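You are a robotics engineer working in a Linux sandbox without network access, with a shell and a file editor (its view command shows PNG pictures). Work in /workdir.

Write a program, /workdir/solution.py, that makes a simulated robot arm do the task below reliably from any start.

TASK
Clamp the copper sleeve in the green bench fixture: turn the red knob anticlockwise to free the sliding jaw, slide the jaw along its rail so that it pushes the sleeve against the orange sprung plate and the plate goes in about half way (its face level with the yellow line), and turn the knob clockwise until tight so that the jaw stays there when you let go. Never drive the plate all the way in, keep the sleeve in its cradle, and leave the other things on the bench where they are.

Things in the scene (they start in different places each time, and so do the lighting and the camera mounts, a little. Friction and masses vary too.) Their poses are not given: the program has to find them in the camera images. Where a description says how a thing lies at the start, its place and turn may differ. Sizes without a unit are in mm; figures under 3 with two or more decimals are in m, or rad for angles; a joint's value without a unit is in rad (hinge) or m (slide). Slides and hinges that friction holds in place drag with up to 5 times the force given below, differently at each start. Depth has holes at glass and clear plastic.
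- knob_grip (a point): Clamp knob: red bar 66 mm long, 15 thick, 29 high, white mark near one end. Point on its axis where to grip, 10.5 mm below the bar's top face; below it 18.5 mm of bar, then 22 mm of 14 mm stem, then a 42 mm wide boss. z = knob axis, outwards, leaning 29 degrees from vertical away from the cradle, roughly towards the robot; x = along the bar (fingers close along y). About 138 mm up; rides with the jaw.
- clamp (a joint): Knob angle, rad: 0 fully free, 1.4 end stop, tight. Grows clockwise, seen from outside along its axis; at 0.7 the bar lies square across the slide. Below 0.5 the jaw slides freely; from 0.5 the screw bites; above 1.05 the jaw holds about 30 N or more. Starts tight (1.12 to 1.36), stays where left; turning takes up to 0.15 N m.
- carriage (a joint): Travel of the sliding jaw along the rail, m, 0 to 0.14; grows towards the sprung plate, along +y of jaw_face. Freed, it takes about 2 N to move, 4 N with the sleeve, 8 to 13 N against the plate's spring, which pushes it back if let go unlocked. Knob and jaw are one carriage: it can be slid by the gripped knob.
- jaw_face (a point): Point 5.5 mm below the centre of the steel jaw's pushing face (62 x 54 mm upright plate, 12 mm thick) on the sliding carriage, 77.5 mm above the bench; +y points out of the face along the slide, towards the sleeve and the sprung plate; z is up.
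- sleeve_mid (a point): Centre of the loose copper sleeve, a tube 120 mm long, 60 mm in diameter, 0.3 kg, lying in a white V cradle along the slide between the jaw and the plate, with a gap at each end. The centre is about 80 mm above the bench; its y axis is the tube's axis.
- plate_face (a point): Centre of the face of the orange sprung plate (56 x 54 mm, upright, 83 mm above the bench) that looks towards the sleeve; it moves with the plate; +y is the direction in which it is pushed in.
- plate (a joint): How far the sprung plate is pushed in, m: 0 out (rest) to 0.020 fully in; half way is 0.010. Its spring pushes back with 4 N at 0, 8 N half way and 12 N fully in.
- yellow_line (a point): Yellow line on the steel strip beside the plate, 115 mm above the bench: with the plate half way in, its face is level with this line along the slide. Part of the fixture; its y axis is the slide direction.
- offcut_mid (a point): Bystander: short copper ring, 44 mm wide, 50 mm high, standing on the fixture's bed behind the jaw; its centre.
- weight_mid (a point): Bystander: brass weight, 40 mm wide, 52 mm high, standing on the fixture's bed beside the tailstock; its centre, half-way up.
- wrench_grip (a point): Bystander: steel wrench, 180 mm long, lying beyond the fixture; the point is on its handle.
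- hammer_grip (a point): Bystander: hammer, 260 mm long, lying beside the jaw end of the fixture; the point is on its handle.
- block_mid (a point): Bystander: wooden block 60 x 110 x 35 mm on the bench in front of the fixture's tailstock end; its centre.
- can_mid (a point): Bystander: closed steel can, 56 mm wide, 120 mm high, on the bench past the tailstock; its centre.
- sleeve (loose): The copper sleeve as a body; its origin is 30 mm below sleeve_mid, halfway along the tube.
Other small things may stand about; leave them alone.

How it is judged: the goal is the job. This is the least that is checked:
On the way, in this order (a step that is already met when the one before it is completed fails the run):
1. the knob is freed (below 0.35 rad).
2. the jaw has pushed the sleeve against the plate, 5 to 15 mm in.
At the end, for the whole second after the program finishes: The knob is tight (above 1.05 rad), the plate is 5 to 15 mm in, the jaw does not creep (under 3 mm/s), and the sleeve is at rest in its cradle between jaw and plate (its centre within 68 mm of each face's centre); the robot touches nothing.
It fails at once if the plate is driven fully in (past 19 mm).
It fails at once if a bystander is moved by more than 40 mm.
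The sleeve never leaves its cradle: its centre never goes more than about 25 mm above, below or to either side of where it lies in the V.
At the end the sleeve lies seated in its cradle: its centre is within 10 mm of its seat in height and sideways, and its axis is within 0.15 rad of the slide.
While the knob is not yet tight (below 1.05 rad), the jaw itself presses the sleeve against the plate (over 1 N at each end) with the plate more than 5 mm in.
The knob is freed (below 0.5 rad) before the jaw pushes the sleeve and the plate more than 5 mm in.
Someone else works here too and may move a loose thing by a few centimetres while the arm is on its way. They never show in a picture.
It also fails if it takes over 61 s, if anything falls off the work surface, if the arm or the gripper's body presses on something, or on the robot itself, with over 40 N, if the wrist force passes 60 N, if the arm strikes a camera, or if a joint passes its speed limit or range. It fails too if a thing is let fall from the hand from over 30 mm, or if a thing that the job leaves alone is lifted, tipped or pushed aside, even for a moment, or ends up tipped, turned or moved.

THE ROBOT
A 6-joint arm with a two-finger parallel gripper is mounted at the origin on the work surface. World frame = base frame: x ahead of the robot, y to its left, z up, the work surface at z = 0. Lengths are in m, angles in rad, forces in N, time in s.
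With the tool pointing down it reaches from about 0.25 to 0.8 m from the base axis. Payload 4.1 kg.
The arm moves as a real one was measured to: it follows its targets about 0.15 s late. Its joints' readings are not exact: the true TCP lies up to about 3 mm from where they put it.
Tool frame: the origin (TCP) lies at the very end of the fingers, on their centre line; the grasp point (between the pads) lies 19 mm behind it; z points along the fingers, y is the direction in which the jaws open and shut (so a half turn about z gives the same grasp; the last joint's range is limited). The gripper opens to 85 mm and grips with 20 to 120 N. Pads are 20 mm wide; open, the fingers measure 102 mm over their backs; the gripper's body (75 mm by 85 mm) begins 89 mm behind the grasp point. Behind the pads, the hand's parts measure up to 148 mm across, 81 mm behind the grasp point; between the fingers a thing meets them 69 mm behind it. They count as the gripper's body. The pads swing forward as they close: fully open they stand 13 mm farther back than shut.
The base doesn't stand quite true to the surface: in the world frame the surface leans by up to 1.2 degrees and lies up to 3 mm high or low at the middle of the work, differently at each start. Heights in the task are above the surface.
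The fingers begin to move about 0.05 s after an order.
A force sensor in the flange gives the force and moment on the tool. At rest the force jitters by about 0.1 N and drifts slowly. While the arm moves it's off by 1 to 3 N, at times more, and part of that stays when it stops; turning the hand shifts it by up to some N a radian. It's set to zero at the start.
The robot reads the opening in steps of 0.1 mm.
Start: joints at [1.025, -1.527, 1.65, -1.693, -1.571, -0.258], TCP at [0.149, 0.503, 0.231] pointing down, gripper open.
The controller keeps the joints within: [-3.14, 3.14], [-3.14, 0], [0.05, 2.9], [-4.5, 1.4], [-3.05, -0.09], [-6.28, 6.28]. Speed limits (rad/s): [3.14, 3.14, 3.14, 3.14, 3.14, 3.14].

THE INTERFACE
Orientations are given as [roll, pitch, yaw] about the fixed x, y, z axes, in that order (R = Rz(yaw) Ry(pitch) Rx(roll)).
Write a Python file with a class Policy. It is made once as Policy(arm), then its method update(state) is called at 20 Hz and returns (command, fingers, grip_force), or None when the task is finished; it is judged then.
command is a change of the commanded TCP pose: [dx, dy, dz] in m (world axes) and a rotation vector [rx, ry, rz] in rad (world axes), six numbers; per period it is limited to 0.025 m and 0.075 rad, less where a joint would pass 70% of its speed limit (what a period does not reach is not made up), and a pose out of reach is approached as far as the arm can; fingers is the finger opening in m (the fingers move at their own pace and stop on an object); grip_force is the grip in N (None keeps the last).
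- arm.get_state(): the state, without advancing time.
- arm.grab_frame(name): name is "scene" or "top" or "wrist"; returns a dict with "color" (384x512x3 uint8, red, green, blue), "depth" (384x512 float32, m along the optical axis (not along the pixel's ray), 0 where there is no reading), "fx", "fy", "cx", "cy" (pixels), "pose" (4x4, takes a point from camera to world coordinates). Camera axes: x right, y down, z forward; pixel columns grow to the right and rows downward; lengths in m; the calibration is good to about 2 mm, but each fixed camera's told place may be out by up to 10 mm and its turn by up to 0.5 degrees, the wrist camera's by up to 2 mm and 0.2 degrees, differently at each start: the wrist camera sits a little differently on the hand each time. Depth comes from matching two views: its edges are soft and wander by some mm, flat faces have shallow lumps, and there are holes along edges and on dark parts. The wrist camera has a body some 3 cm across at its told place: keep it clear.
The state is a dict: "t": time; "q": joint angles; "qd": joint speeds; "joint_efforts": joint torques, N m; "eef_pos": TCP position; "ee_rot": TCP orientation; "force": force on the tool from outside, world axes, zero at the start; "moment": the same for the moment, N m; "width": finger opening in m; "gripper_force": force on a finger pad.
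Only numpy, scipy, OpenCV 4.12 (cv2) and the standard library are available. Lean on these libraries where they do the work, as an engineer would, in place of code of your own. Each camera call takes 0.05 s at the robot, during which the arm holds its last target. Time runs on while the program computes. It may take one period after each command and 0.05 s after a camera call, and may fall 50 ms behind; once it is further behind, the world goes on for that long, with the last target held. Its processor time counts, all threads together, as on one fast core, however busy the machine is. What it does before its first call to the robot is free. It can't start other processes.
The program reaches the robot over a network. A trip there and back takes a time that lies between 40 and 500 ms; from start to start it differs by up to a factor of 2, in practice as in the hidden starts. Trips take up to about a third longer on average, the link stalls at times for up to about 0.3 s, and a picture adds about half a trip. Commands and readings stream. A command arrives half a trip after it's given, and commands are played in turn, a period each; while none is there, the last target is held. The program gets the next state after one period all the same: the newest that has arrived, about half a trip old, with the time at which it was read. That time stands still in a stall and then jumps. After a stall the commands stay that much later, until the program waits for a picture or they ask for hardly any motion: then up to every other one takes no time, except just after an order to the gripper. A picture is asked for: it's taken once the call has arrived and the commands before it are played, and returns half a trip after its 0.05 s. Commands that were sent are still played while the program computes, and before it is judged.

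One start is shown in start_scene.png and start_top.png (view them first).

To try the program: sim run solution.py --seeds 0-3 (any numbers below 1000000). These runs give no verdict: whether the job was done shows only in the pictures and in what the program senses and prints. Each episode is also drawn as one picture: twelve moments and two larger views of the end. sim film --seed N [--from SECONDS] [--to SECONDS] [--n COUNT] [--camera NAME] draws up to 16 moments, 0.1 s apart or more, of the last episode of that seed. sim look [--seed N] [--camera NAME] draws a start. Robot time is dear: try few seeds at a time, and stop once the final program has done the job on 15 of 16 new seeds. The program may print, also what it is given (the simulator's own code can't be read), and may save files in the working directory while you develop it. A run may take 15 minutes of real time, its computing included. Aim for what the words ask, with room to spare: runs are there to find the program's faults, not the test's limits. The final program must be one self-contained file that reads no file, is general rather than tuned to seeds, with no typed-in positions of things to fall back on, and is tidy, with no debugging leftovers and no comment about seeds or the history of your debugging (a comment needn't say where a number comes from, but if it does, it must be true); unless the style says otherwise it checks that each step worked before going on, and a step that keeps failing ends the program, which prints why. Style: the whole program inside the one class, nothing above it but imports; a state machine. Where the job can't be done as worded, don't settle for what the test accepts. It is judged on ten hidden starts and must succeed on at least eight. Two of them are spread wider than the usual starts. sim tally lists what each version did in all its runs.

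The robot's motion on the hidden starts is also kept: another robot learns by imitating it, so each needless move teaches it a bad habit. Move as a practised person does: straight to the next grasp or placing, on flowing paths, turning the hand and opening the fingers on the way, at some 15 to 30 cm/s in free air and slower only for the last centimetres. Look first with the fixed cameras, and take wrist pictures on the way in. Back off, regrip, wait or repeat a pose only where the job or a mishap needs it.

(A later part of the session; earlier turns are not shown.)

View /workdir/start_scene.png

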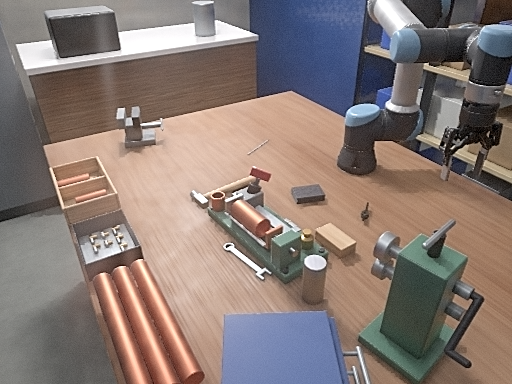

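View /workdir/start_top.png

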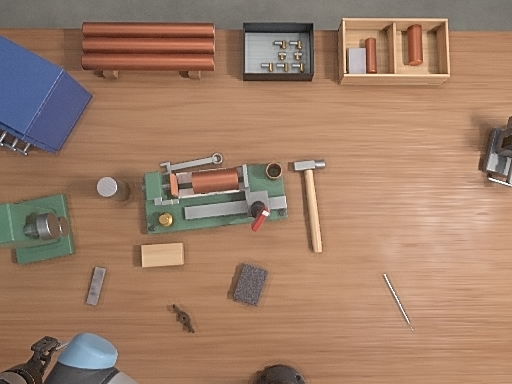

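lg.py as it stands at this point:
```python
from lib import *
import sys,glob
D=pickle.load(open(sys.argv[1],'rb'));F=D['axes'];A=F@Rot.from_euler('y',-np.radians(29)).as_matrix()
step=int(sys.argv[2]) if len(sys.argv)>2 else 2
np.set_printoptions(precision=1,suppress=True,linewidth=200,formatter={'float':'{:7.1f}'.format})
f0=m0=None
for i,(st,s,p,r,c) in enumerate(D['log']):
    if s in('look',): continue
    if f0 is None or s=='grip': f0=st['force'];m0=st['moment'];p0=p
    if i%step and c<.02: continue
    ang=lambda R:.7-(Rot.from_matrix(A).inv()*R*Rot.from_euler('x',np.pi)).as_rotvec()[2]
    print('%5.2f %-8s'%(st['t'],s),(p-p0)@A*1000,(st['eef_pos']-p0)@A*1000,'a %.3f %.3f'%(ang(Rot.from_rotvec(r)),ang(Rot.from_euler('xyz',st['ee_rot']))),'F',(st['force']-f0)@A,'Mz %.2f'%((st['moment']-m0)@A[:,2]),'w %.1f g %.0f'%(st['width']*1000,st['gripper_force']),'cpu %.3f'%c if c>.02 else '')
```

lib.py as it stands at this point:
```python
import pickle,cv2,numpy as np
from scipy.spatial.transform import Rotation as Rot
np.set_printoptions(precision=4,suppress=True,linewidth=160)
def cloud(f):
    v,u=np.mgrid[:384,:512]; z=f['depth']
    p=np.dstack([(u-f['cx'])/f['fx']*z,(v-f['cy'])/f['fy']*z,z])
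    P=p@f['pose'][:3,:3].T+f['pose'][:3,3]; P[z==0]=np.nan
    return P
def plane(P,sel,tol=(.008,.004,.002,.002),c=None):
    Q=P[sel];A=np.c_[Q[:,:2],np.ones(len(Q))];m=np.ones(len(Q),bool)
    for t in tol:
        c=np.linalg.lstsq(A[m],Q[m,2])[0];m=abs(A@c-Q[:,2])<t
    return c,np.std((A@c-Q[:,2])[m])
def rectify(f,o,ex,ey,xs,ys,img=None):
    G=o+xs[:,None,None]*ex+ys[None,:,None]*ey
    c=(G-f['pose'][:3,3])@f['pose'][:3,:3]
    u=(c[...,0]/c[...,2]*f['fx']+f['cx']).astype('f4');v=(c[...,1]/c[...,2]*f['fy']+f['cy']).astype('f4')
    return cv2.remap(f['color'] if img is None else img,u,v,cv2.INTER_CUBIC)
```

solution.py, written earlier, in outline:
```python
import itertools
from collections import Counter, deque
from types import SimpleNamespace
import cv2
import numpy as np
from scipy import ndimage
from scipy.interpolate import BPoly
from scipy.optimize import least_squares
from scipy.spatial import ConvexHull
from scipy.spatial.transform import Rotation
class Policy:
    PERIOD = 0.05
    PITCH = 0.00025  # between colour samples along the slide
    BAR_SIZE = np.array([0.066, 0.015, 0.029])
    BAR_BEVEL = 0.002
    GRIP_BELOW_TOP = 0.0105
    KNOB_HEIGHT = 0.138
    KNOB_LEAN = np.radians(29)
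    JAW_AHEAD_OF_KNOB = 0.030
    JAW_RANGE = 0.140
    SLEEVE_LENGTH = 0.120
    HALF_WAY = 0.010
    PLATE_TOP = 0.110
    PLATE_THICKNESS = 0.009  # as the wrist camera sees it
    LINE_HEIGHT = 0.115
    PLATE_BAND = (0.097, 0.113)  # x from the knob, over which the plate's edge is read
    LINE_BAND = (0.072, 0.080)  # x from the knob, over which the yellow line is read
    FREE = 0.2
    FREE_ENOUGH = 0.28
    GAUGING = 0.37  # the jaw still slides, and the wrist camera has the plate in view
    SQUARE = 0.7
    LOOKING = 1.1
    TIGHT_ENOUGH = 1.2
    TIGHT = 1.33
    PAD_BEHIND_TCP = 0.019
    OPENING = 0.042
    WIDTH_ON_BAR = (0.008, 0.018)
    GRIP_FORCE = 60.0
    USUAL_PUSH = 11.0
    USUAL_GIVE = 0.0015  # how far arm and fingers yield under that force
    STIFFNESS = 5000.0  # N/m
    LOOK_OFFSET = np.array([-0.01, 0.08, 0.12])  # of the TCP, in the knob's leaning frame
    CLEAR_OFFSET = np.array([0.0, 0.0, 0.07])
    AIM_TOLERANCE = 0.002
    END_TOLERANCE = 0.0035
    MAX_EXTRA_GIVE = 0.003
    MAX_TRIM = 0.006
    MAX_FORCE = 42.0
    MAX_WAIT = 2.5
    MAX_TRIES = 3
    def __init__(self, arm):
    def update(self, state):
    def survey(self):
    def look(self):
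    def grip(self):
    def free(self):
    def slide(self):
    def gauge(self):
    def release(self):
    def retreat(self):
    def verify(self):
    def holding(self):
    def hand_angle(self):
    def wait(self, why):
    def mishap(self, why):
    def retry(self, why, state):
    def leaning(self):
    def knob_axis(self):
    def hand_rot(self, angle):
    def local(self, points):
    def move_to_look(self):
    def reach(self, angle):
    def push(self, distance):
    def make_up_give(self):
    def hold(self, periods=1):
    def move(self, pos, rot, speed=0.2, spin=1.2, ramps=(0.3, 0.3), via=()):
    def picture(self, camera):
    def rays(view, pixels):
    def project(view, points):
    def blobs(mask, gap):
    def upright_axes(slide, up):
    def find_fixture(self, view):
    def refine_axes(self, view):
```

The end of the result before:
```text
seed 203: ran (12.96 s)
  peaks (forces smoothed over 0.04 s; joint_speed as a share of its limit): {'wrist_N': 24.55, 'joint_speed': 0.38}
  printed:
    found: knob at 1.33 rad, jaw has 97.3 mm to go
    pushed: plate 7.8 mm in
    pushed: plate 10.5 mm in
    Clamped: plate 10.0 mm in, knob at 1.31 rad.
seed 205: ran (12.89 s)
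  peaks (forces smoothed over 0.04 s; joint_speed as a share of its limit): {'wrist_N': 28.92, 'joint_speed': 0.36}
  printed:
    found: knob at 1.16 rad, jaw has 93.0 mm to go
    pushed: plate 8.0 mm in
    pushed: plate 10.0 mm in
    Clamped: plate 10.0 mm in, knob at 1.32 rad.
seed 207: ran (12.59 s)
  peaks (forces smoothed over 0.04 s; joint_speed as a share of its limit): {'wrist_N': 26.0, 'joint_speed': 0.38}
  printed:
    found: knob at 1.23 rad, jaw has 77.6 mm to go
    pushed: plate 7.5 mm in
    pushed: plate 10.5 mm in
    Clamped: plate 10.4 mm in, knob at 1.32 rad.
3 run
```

```bash
cd /workdir; cat solution.py hooks.py > dev.py; sim run dev.py --seeds 205,207 | grep log; for f in logs/*; do echo $f; python3 lg.py $f 4 | grep -v "grip "; done
```

```text
    log 18540_705
    log 18540_591
logs/18540_591.pkl
 4.21 free     [    0.0     0.0     0.0] [   -0.1     0.0     1.3] a 1.228 1.227 F [    0.5     0.1    -0.1] Mz 0.01 w 42.1 g 0 
 4.42 free     [    0.0     0.0     0.0] [   -0.0     0.0     0.1] a 1.228 1.228 F [   -0.2     0.1    -0.1] Mz -0.00 w 18.6 g 0 
 4.62 slide    [    0.0     0.0     0.0] [    0.2     0.2     0.3] a 1.161 1.227 F [   -4.3     2.9    13.1] Mz -0.06 w 11.9 g 61 
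 4.82 slide    [    0.1     0.0     0.1] [    0.2     0.2     0.3] a 0.942 1.213 F [   -4.6     3.3    12.9] Mz -0.08 w 11.9 g 61 
 5.02 slide    [    0.1     0.1     0.1] [    0.3     0.3     0.3] a 0.714 1.076 F [   -3.8     4.1    11.8] Mz -0.09 w 11.9 g 61 
 5.21 slide    [    0.2     0.1     0.1] [    0.3     0.6     0.3] a 0.485 0.868 F [   -2.0     5.4    10.1] Mz -0.11 w 11.9 g 61 
 5.42 slide    [    0.2     0.1     0.2] [    0.4     0.7     0.3] a 0.266 0.631 F [   -1.8     5.8    10.0] Mz -0.13 w 11.9 g 61 
 5.62 slide    [    0.2     0.1     0.2] [    0.3     0.5     0.3] a 0.200 0.403 F [   -1.9     4.4    10.5] Mz -0.15 w 11.9 g 61 
 5.82 gauge    [    0.2     0.9     0.2] [    0.3     0.1     0.3] a 0.202 0.238 F [   -1.8    -0.9     8.7] Mz -0.06 w 11.9 g 61 
 6.02 gauge    [    0.2    13.3     0.2] [    0.2     0.1     0.3] a 0.228 0.203 F [   -2.4    -0.3     9.6] Mz -0.05 w 11.9 g 61 
 6.22 gauge    [    0.2    30.9     0.2] [    0.2     4.4     0.3] a 0.266 0.211 F [   -3.2    -7.1     9.4] Mz -0.04 w 11.9 g 61 
 6.41 gauge    [    0.2    48.4     0.2] [    0.3    18.6     0.4] a 0.304 0.241 F [   -3.3    -7.4    10.0] Mz -0.04 w 11.9 g 61 
 6.62 gauge    [    0.2    63.8     0.2] [    0.4    36.5     0.4] a 0.337 0.280 F [   -2.7    -7.7    10.4] Mz 0.05 w 11.9 g 61 
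 6.82 gauge    [    0.2    74.1     0.2] [    0.5    53.3     0.4] a 0.359 0.316 F [   -2.1    -7.5    10.2] Mz 0.06 w 11.9 g 61 
 7.02 gauge    [    0.2    78.6     0.2] [    0.5    67.0     0.5] a 0.369 0.345 F [   -1.9    -7.2    11.2] Mz 0.06 w 11.9 g 61 
 7.22 gauge    [    0.2    79.3     0.2] [    0.6    74.5     0.5] a 0.370 0.363 F [   -2.7   -12.9    11.0] Mz 0.08 w 11.9 g 61 
 7.42 gauge    [    0.2    79.6     0.2] [    0.6    77.3     0.5] a 0.370 0.369 F [   -2.1   -14.1    11.4] Mz 0.07 w 11.9 g 61 cpu 0.024
 7.86 gauge    [    0.2    80.9     0.2] [    0.6    78.0     0.5] a 0.370 0.371 F [   -2.6   -14.7    11.5] Mz 0.07 w 11.9 g 61 
 8.07 gauge    [    0.2    82.1     0.2] [    0.6    78.5     0.5] a 0.370 0.371 F [   -2.5   -14.7    11.8] Mz 0.07 w 11.9 g 61 
 8.27 gauge    [    0.2    82.4     0.2] [    0.6    79.9     0.5] a 0.370 0.371 F [   -2.5   -15.4    11.9] Mz 0.07 w 11.9 g 61 
 8.47 release  [    0.2    82.4     0.2] [    0.6    80.6     0.5] a 0.371 0.371 F [   -2.7   -15.2    12.1] Mz 0.06 w 11.9 g 61 cpu 0.027
 8.91 release  [    0.2    82.4     0.2] [    0.6    80.8     0.5] a 0.491 0.371 F [   -2.8   -15.4    12.0] Mz 0.06 w 11.9 g 61 
 9.11 release  [    0.2    82.4     0.2] [    0.6    80.8     0.5] a 0.730 0.410 F [   -2.4   -15.7    11.4] Mz 0.08 w 11.9 g 61 
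 9.31 release  [    0.2    82.4     0.2] [    0.7    80.7     0.5] a 0.970 0.586 F [   -2.2   -16.7    10.2] Mz 0.11 w 11.9 g 61 
 9.51 release  [    0.2    82.4     0.2] [    0.7    80.5     0.6] a 1.209 0.819 F [   -3.1   -18.1    10.7] Mz 0.12 w 11.9 g 61 
 9.71 release  [    0.2    82.4     0.2] [    0.7    80.2     0.5] a 1.329 1.058 F [   -3.8   -20.3     9.6] Mz 0.15 w 11.9 g 61 
 9.91 retreat  [    0.2    82.4     0.2] [    0.6    80.0     0.5] a 1.330 1.263 F [   -4.9   -21.5    13.1] Mz 0.13 w 11.9 g 61 
10.10 verify   [    0.2    82.4     0.4] [    0.4    81.0     0.3] a 1.330 1.324 F [    0.5     0.7     0.1] Mz -0.00 w 19.1 g 0 
10.31 verify   [    0.2    82.4    20.1] [    0.2    82.4     0.2] a 1.330 1.329 F [    0.1    -0.4    -0.4] Mz 0.00 w 41.9 g 0 
10.51 verify   [    0.2    82.4    59.5] [    0.0    82.4     3.3] a 1.330 1.330 F [   -0.5    -0.7    -0.8] Mz 0.01 w 42.1 g 0 
10.71 verify   [    0.2    82.4    87.6] [    0.3    82.4    29.0] a 1.330 1.330 F [   -0.5    -0.3    -0.6] Mz -0.00 w 42.1 g 0 
10.90 verify   [    0.2    82.4    89.2] [    0.7    82.3    64.8] a 1.330 1.330 F [   -0.5    -0.0    -0.6] Mz -0.00 w 42.1 g 0 
10.96 None     [    0.2    82.4    89.2] [    0.8    82.4    74.1] a 1.330 1.330 F [   -0.4    -0.6     0.1] Mz 0.00 w 42.1 g 0 cpu 0.055
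logs/18540_705.pkl
 4.42 free     [    0.0     0.0     0.0] [   -0.1    -0.0     1.9] a 1.160 1.160 F [    0.6    -0.1     0.9] Mz 0.01 w 42.1 g 0 
 4.61 free     [    0.0     0.0     0.0] [   -0.0    -0.0     0.2] a 1.160 1.160 F [   -0.1    -0.1     0.8] Mz 0.00 w 24.9 g 0 
 4.82 slide    [    0.0     0.0     0.0] [    0.3     0.3     0.3] a 1.130 1.160 F [   -3.7     3.7    15.2] Mz 0.08 w 11.8 g 61 
 5.02 slide    [    0.1     0.1     0.1] [    0.3     0.4     0.3] a 0.934 1.153 F [   -4.1     3.6    15.2] Mz -0.08 w 11.8 g 61 
 5.22 slide    [    0.2     0.2     0.1] [    0.4     0.5     0.3] a 0.708 1.042 F [   -2.2     5.0    13.8] Mz -0.10 w 11.8 g 61 
 5.42 slide    [    0.3     0.2     0.2] [    0.4     0.6     0.4] a 0.482 0.832 F [   -2.7     4.9    11.3] Mz -0.11 w 11.8 g 61 
 5.61 slide    [    0.3     0.3     0.2] [    0.4     0.7     0.4] a 0.266 0.617 F [   -1.5     3.7     9.8] Mz -0.13 w 11.8 g 61 
 5.82 slide    [    0.4     0.3     0.3] [    0.4     0.6     0.4] a 0.200 0.383 F [   -2.1     2.4     9.4] Mz -0.13 w 11.8 g 61 
 6.01 gauge    [    0.4     1.1     0.3] [    0.4     0.3     0.4] a 0.201 0.234 F [   -2.6     0.4    10.5] Mz -0.05 w 11.8 g 61 
 6.21 gauge    [    0.4    13.8     0.3] [    0.4     0.4     0.4] a 0.224 0.203 F [   -2.9     0.2    10.3] Mz -0.02 w 11.8 g 61 
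 6.42 gauge    [    0.4    31.8     0.3] [    0.4     5.8     0.3] a 0.257 0.211 F [   -3.5    -4.5    10.2] Mz -0.01 w 11.8 g 61 
 6.62 gauge    [    0.4    49.8     0.3] [    0.5    21.6     0.4] a 0.289 0.239 F [   -2.9    -4.5    11.1] Mz -0.02 w 11.8 g 61 
 6.81 gauge    [    0.4    67.5     0.3] [    0.6    38.7     0.4] a 0.321 0.270 F [   -3.0    -4.9    11.6] Mz -0.00 w 11.8 g 61 
 7.01 gauge    [    0.4    82.2     0.3] [    0.7    56.5     0.5] a 0.347 0.302 F [   -2.4    -6.6    12.5] Mz 0.08 w 11.8 g 61 
 7.22 gauge    [    0.4    91.2     0.3] [    0.8    73.8     0.6] a 0.363 0.333 F [   -2.7    -5.7    13.2] Mz 0.09 w 11.8 g 61 
 7.42 gauge    [    0.4    94.5     0.3] [    0.9    85.9     0.6] a 0.369 0.355 F [   -1.7   -11.5    13.3] Mz 0.09 w 11.8 g 61 
 7.61 gauge    [    0.4    94.8     0.3] [    0.9    91.6     0.7] a 0.370 0.366 F [   -2.3   -11.8    15.6] Mz 0.09 w 11.8 g 61 
 7.77 gauge    [    0.4    94.9     0.3] [    1.0    93.3     0.7] a 0.370 0.370 F [   -2.6   -12.8    16.6] Mz 0.10 w 11.8 g 61 cpu 0.035
 8.04 gauge    [    0.4    95.0     0.3] [    1.0    93.7     0.7] a 0.370 0.370 F [   -2.8   -13.1    17.0] Mz 0.09 w 11.8 g 61 
 8.25 gauge    [    0.4    96.2     0.3] [    1.0    93.7     0.6] a 0.370 0.370 F [   -3.0   -13.0    16.9] Mz 0.09 w 11.8 g 61 
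 8.44 gauge    [    0.4    96.9     0.3] [    1.0    94.4     0.7] a 0.370 0.371 F [   -2.5   -13.4    17.0] Mz 0.10 w 11.8 g 62 
 8.64 gauge    [    0.4    97.1     0.3] [    1.0    95.4     0.7] a 0.370 0.371 F [   -3.0   -13.7    17.1] Mz 0.08 w 11.8 g 62 
 8.79 release  [    0.4    97.1     0.3] [    1.0    95.8     0.7] a 0.371 0.371 F [   -3.1   -13.6    17.3] Mz 0.08 w 11.8 g 62 cpu 0.022
 9.06 release  [    0.4    97.1     0.3] [    1.0    95.9     0.7] a 0.379 0.371 F [   -2.6   -13.8    17.5] Mz 0.08 w 11.8 g 62 
 9.27 release  [    0.4    97.1     0.3] [    1.0    95.9     0.7] a 0.539 0.372 F [   -3.1   -13.9    17.8] Mz 0.09 w 11.8 g 62 
 9.46 release  [    0.4    97.1     0.3] [    1.0    95.9     0.7] a 0.765 0.446 F [   -2.7   -13.0    17.1] Mz 0.10 w 11.8 g 61 
 9.66 release  [    0.4    97.1     0.3] [    1.0    95.8     0.7] a 0.991 0.643 F [   -3.0   -15.2    16.8] Mz 0.13 w 11.8 g 61 
 9.86 release  [    0.4    97.1     0.3] [    1.1    95.6     0.7] a 1.216 0.867 F [   -3.8   -16.5    18.1] Mz 0.13 w 11.9 g 62 
10.06 release  [    0.4    97.1     0.3] [    1.0    95.4     0.7] a 1.329 1.092 F [   -4.6   -17.6    19.6] Mz 0.14 w 11.9 g 62 
10.26 retreat  [    0.4    97.1     0.3] [    1.0    95.3     0.6] a 1.330 1.277 F [   -5.3   -18.7    21.0] Mz 0.13 w 11.9 g 62 
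10.46 verify   [    0.4    97.1     0.4] [    0.6    96.5     0.4] a 1.330 1.326 F [   -0.6     0.4     0.4] Mz -0.00 w 21.5 g 0 
10.66 verify   [    0.4    97.1    20.2] [    0.4    97.1     0.3] a 1.330 1.330 F [   -0.1    -0.2     0.2] Mz 0.01 w 42.1 g 0 
10.87 verify   [    0.4    97.1    59.6] [    0.1    97.0     7.2] a 1.330 1.330 F [   -0.2    -0.3    -0.7] Mz 0.01 w 42.1 g 0 
11.07 verify   [    0.4    97.1    87.7] [    0.6    97.1    38.2] a 1.330 1.330 F [   -0.3    -0.2     0.8] Mz 0.00 w 42.1 g 0 
11.25 verify   [    0.4    97.1    89.3] [    0.9    97.2    71.7] a 1.330 1.330 F [   -0.3    -0.2     1.2] Mz 0.00 w 42.1 g 0 
11.31 None     [    0.4    97.1    89.3] [    1.0    97.2    79.3] a 1.330 1.330 F [    0.6    -0.3     0.7] Mz 0.01 w 42.1 g 0 cpu 0.043
```

```bash
cd /workdir; python3 - <<'E'
s=open('f1.py').read();s=s[:s.index("\n_B=Policy")]
open('solution.py','w').write(s)
E
grep -c give solution.py; tail -3 solution.py; sim run solution.py --seeds 208-215 | grep -v drawn; sim tally
```

```text
1
            return None
        line = self.line_near(view, self.line)
        return (self.line if line is None else line) - faces[-1]
seed 208: ran (11.52 s)
  peaks (forces smoothed over 0.04 s; joint_speed as a share of its limit): {'wrist_N': 24.19, 'joint_speed': 0.38}
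  printed:
    found: knob at 1.34 rad, jaw has 82.5 mm to go
    pushed: plate 8.9 mm in
    Clamped: plate 8.7 mm in, knob at 1.31 rad.
seed 209: ran (11.93 s)
  peaks (forces smoothed over 0.04 s; joint_speed as a share of its limit): {'wrist_N': 24.07, 'joint_speed': 0.38}
  printed:
    found: knob at 1.29 rad, jaw has 105.1 mm to go
    pushed: plate 9.2 mm in
    Clamped: plate 9.0 mm in, knob at 1.30 rad.
seed 210: ran (12.7 s)
  peaks (forces smoothed over 0.04 s; joint_speed as a share of its limit): {'wrist_N': 18.75, 'joint_speed': 0.37}
  printed:
    found: knob at 1.26 rad, jaw has 110.9 mm to go
    pushed: plate 10.0 mm in
    Clamped: plate 9.8 mm in, knob at 1.30 rad.
seed 211: ran (12.32 s)
  peaks (forces smoothed over 0.04 s; joint_speed as a share of its limit): {'wrist_N': 14.43, 'joint_speed': 0.38}
  printed:
    found: knob at 1.35 rad, jaw has 97.5 mm to go
    pushed: plate 9.2 mm in
    Clamped: plate 9.3 mm in, knob at 1.32 rad.
seed 212: ran (12.44 s)
  peaks (forces smoothed over 0.04 s; joint_speed as a share of its limit): {'wrist_N': 18.94, 'joint_speed': 0.38}
  printed:
    found: knob at 1.17 rad, jaw has 103.3 mm to go
    pushed: plate 10.9 mm in
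    Clamped: plate 10.9 mm in, knob at 1.30 rad.
seed 213: ran (13.23 s)
  peaks (forces smoothed over 0.04 s; joint_speed as a share of its limit): {'wrist_N': 12.8, 'joint_speed': 0.49}
  printed:
    Trying again: the wrist camera does not show the knob and the plate.
    found: knob at 1.31 rad, jaw has 95.0 mm to go
    pushed: plate 9.5 mm in
    Clamped: plate 9.2 mm in, knob at 1.30 rad.
seed 214: ran (12.8 s)
  peaks (forces smoothed over 0.04 s; joint_speed as a share of its limit): {'wrist_N': 15.13, 'joint_speed': 0.37}
  printed:
    found: knob at 1.32 rad, jaw has 91.8 mm to go
    pushed: plate 8.5 mm in
    Clamped: plate 8.2 mm in, knob at 1.31 rad.
seed 215: ran (12.34 s)
  peaks (forces smoothed over 0.04 s; joint_speed as a share of its limit): {'wrist_N': 19.8, 'joint_speed': 0.37}
  printed:
    found: knob at 1.15 rad, jaw has 88.3 mm to go
    pushed: plate 8.5 mm in
    Clamped: plate 9.0 mm in, knob at 1.30 rad.
8 run
version 1, cap.py: 8 runs, on seeds 0-7; peak wrist force 0 N, highest fall 0 mm, largest shift of a thing to be left alone 0 mm
version 2, cap2.py: 3 runs, on seeds 0-2; peak wrist force 0 N, highest fall 0 mm, largest shift of a thing to be left alone 0 mm
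version 3, dev.py: 2 runs, on seeds 0-1; peak wrist force 17 N, highest fall 0 mm, largest shift of a thing to be left alone 0 mm
version 4, dev.py: 6 runs, on seeds 10-15; peak wrist force 20 N, highest fall 0 mm, largest shift of a thing to be left alone 0 mm
version 5, cap3.py: 32 runs, on seeds 100-131; peak wrist force 0 N, highest fall 0 mm, largest shift of a thing to be left alone 0 mm
version 6, f1.py: 1 runs, on seeds 10; peak wrist force 16 N, highest fall 0 mm, largest shift of a thing to be left alone 0 mm
version 7, f2.py: 1 runs, on seeds 128; peak wrist force 26 N, highest fall 0 mm, largest shift of a thing to be left alone 0 mm
version 8, f3.py: 1 runs, on seeds 114; peak wrist force 18 N, highest fall 0 mm, largest shift of a thing to be left alone 0 mm
version 9, solution.py as it stands: 16 runs, on seeds 200-215; peak wrist force 29 N, highest fall 0 mm, largest shift of a thing to be left alone 0 mm
version 10, solution.py: 3 runs, on seeds 203,205,207; peak wrist force 29 N, highest fall 0 mm, largest shift of a thing to be left alone 0 mm
version 11, dev.py: 2 runs, on seeds 205,207; peak wrist force 29 N, highest fall 0 mm, largest shift of a thing to be left alone 0 mm
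```

```bash
cd /workdir; rm logs/*; python3 - <<'E'
import cv2,glob,numpy as np
ims=[]
for s in range(200,216):
    f=sorted(glob.glob(f'pics/film_*_{s}.png'),key=lambda x:int(x.split('_')[1]))[0]
    im=cv2.resize(cv2.imread(f)[745:1015,10:370],None,fx=1.4,fy=1.4,interpolation=cv2.INTER_CUBIC);cv2.putText(im,str(s),(5,25),0,.8,(255,255,255),2);ims.append(im)
cv2.imwrite('b.png',np.vstack([np.hstack(ims[i:i+4]) for i in range(0,16,4)]))
E
cat solution.py hooks.py > dev.py; sim run dev.py --seeds 213 | grep -v drawn; python3 - <<'E'
from lib import *
from solution import Policy
import glob
class A:
    def grab_frame(s,n): return s.f
a=A();ims=[]
for n,s,f,m,st in pickle.load(open(glob.glob('logs/*')[0],'rb'))['frames'][:3]:
    ims.append(cv2.resize(f['color'],None,fx=1.3,fy=1.3))
    if s!='look':continue
    a.f=f;p=Policy(a);p.origin,p.axes,p.knob=m['origin'],m['axes'],m['knob'];v=p.picture('w');print(p.knob,p.axes[:,1])
    print(p.refine_axes(v),p.axes[:,1],p.fit_knob(v),p.knob,p.find_goal(v))
cv2.imwrite('a.png',np.hstack(ims)[...,::-1])
E
```

View /workdir/b.png

View /workdir/a.png

```text
seed 213: ran (13.33 s, 0.1 s of it while the program computed)
  peaks (forces smoothed over 0.04 s; joint_speed as a share of its limit): {'wrist_N': 12.79, 'joint_speed': 0.49}
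  printed:
    Trying again: the wrist camera does not show the knob and the plate.
    found: knob at 1.31 rad, jaw has 95.0 mm to go
    pushed: plate 9.5 mm in
    Clamped: plate 9.2 mm in, knob at 1.30 rad.
    log 18634_132
1 run
[0.568  0.0243 0.138 ] [ 0.252   0.9677 -0.    ]
False [0.252  0.9677 0.0001] 0.8033646151854944 [0.5673 0.0151 0.1429] None
[0.5641 0.0176 0.138 ] [-0.2769  0.9609  0.    ]
True [-0.2923  0.9563 -0.0052] 1.3133139138474519 [0.5652 0.014  0.1411] 0.24045284413845483
```

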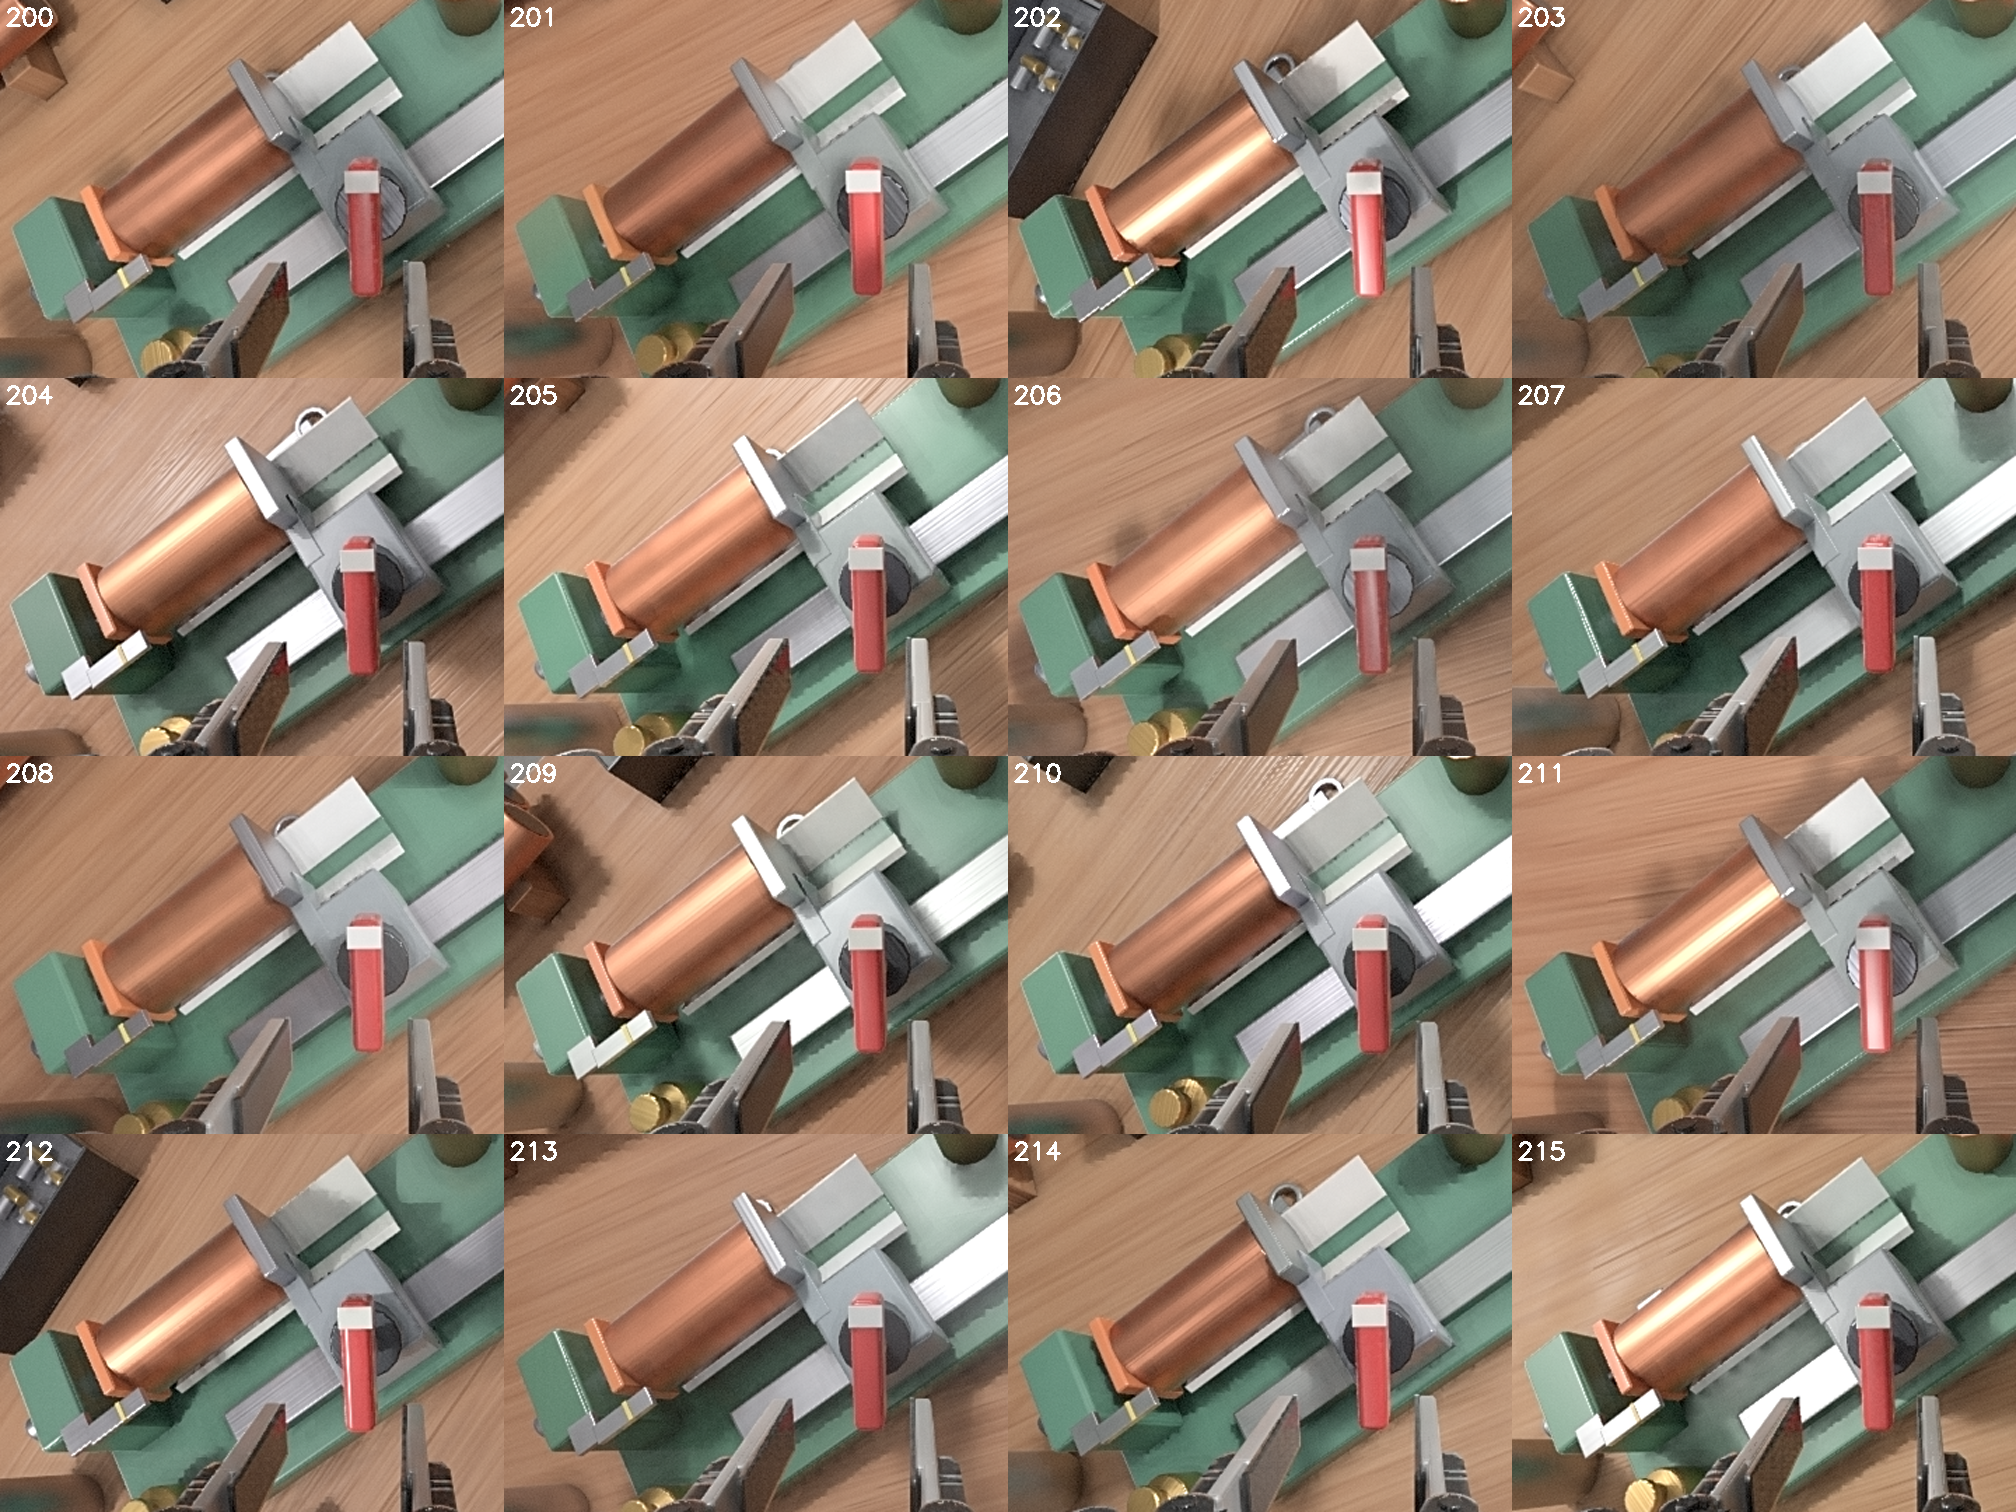

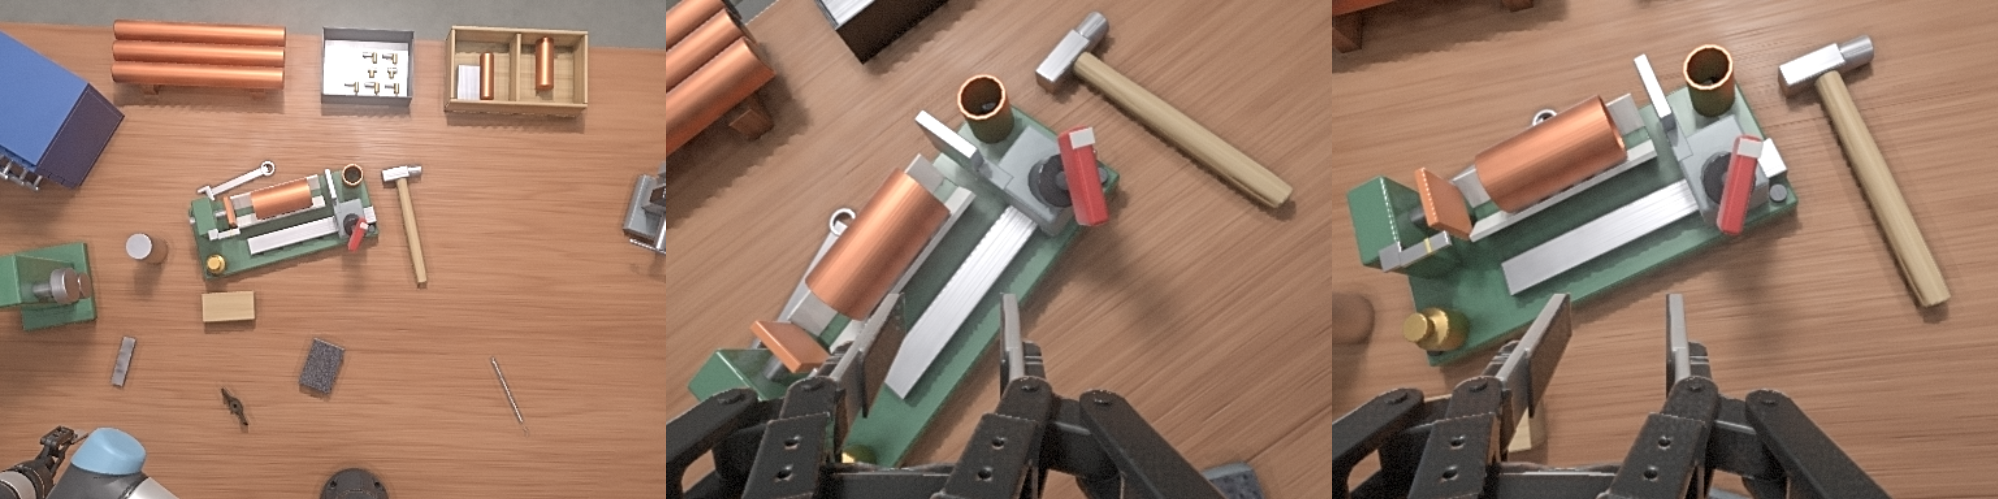

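```bash
cd /workdir; mkdir -p scratch; mv cap*.py f[123].py t*.py v*.py lg.py lib.py hooks.py dev.py tops.txt a.png b.png c.png w.png data wd tops logs old scratch/; rm -rf __pycache__; ls; sim tally | grep stands; grep -n "open(\|seed\|pickle" solution.py; wc -l solution.py
```

```text
pics
scratch
solution.py
start_scene.png
start_top.png
version 9, solution.py as it stands: 16 runs, on seeds 200-215; peak wrist force 29 N, highest fall 0 mm, largest shift of a thing to be left alone 0 mm
466 solution.py
```

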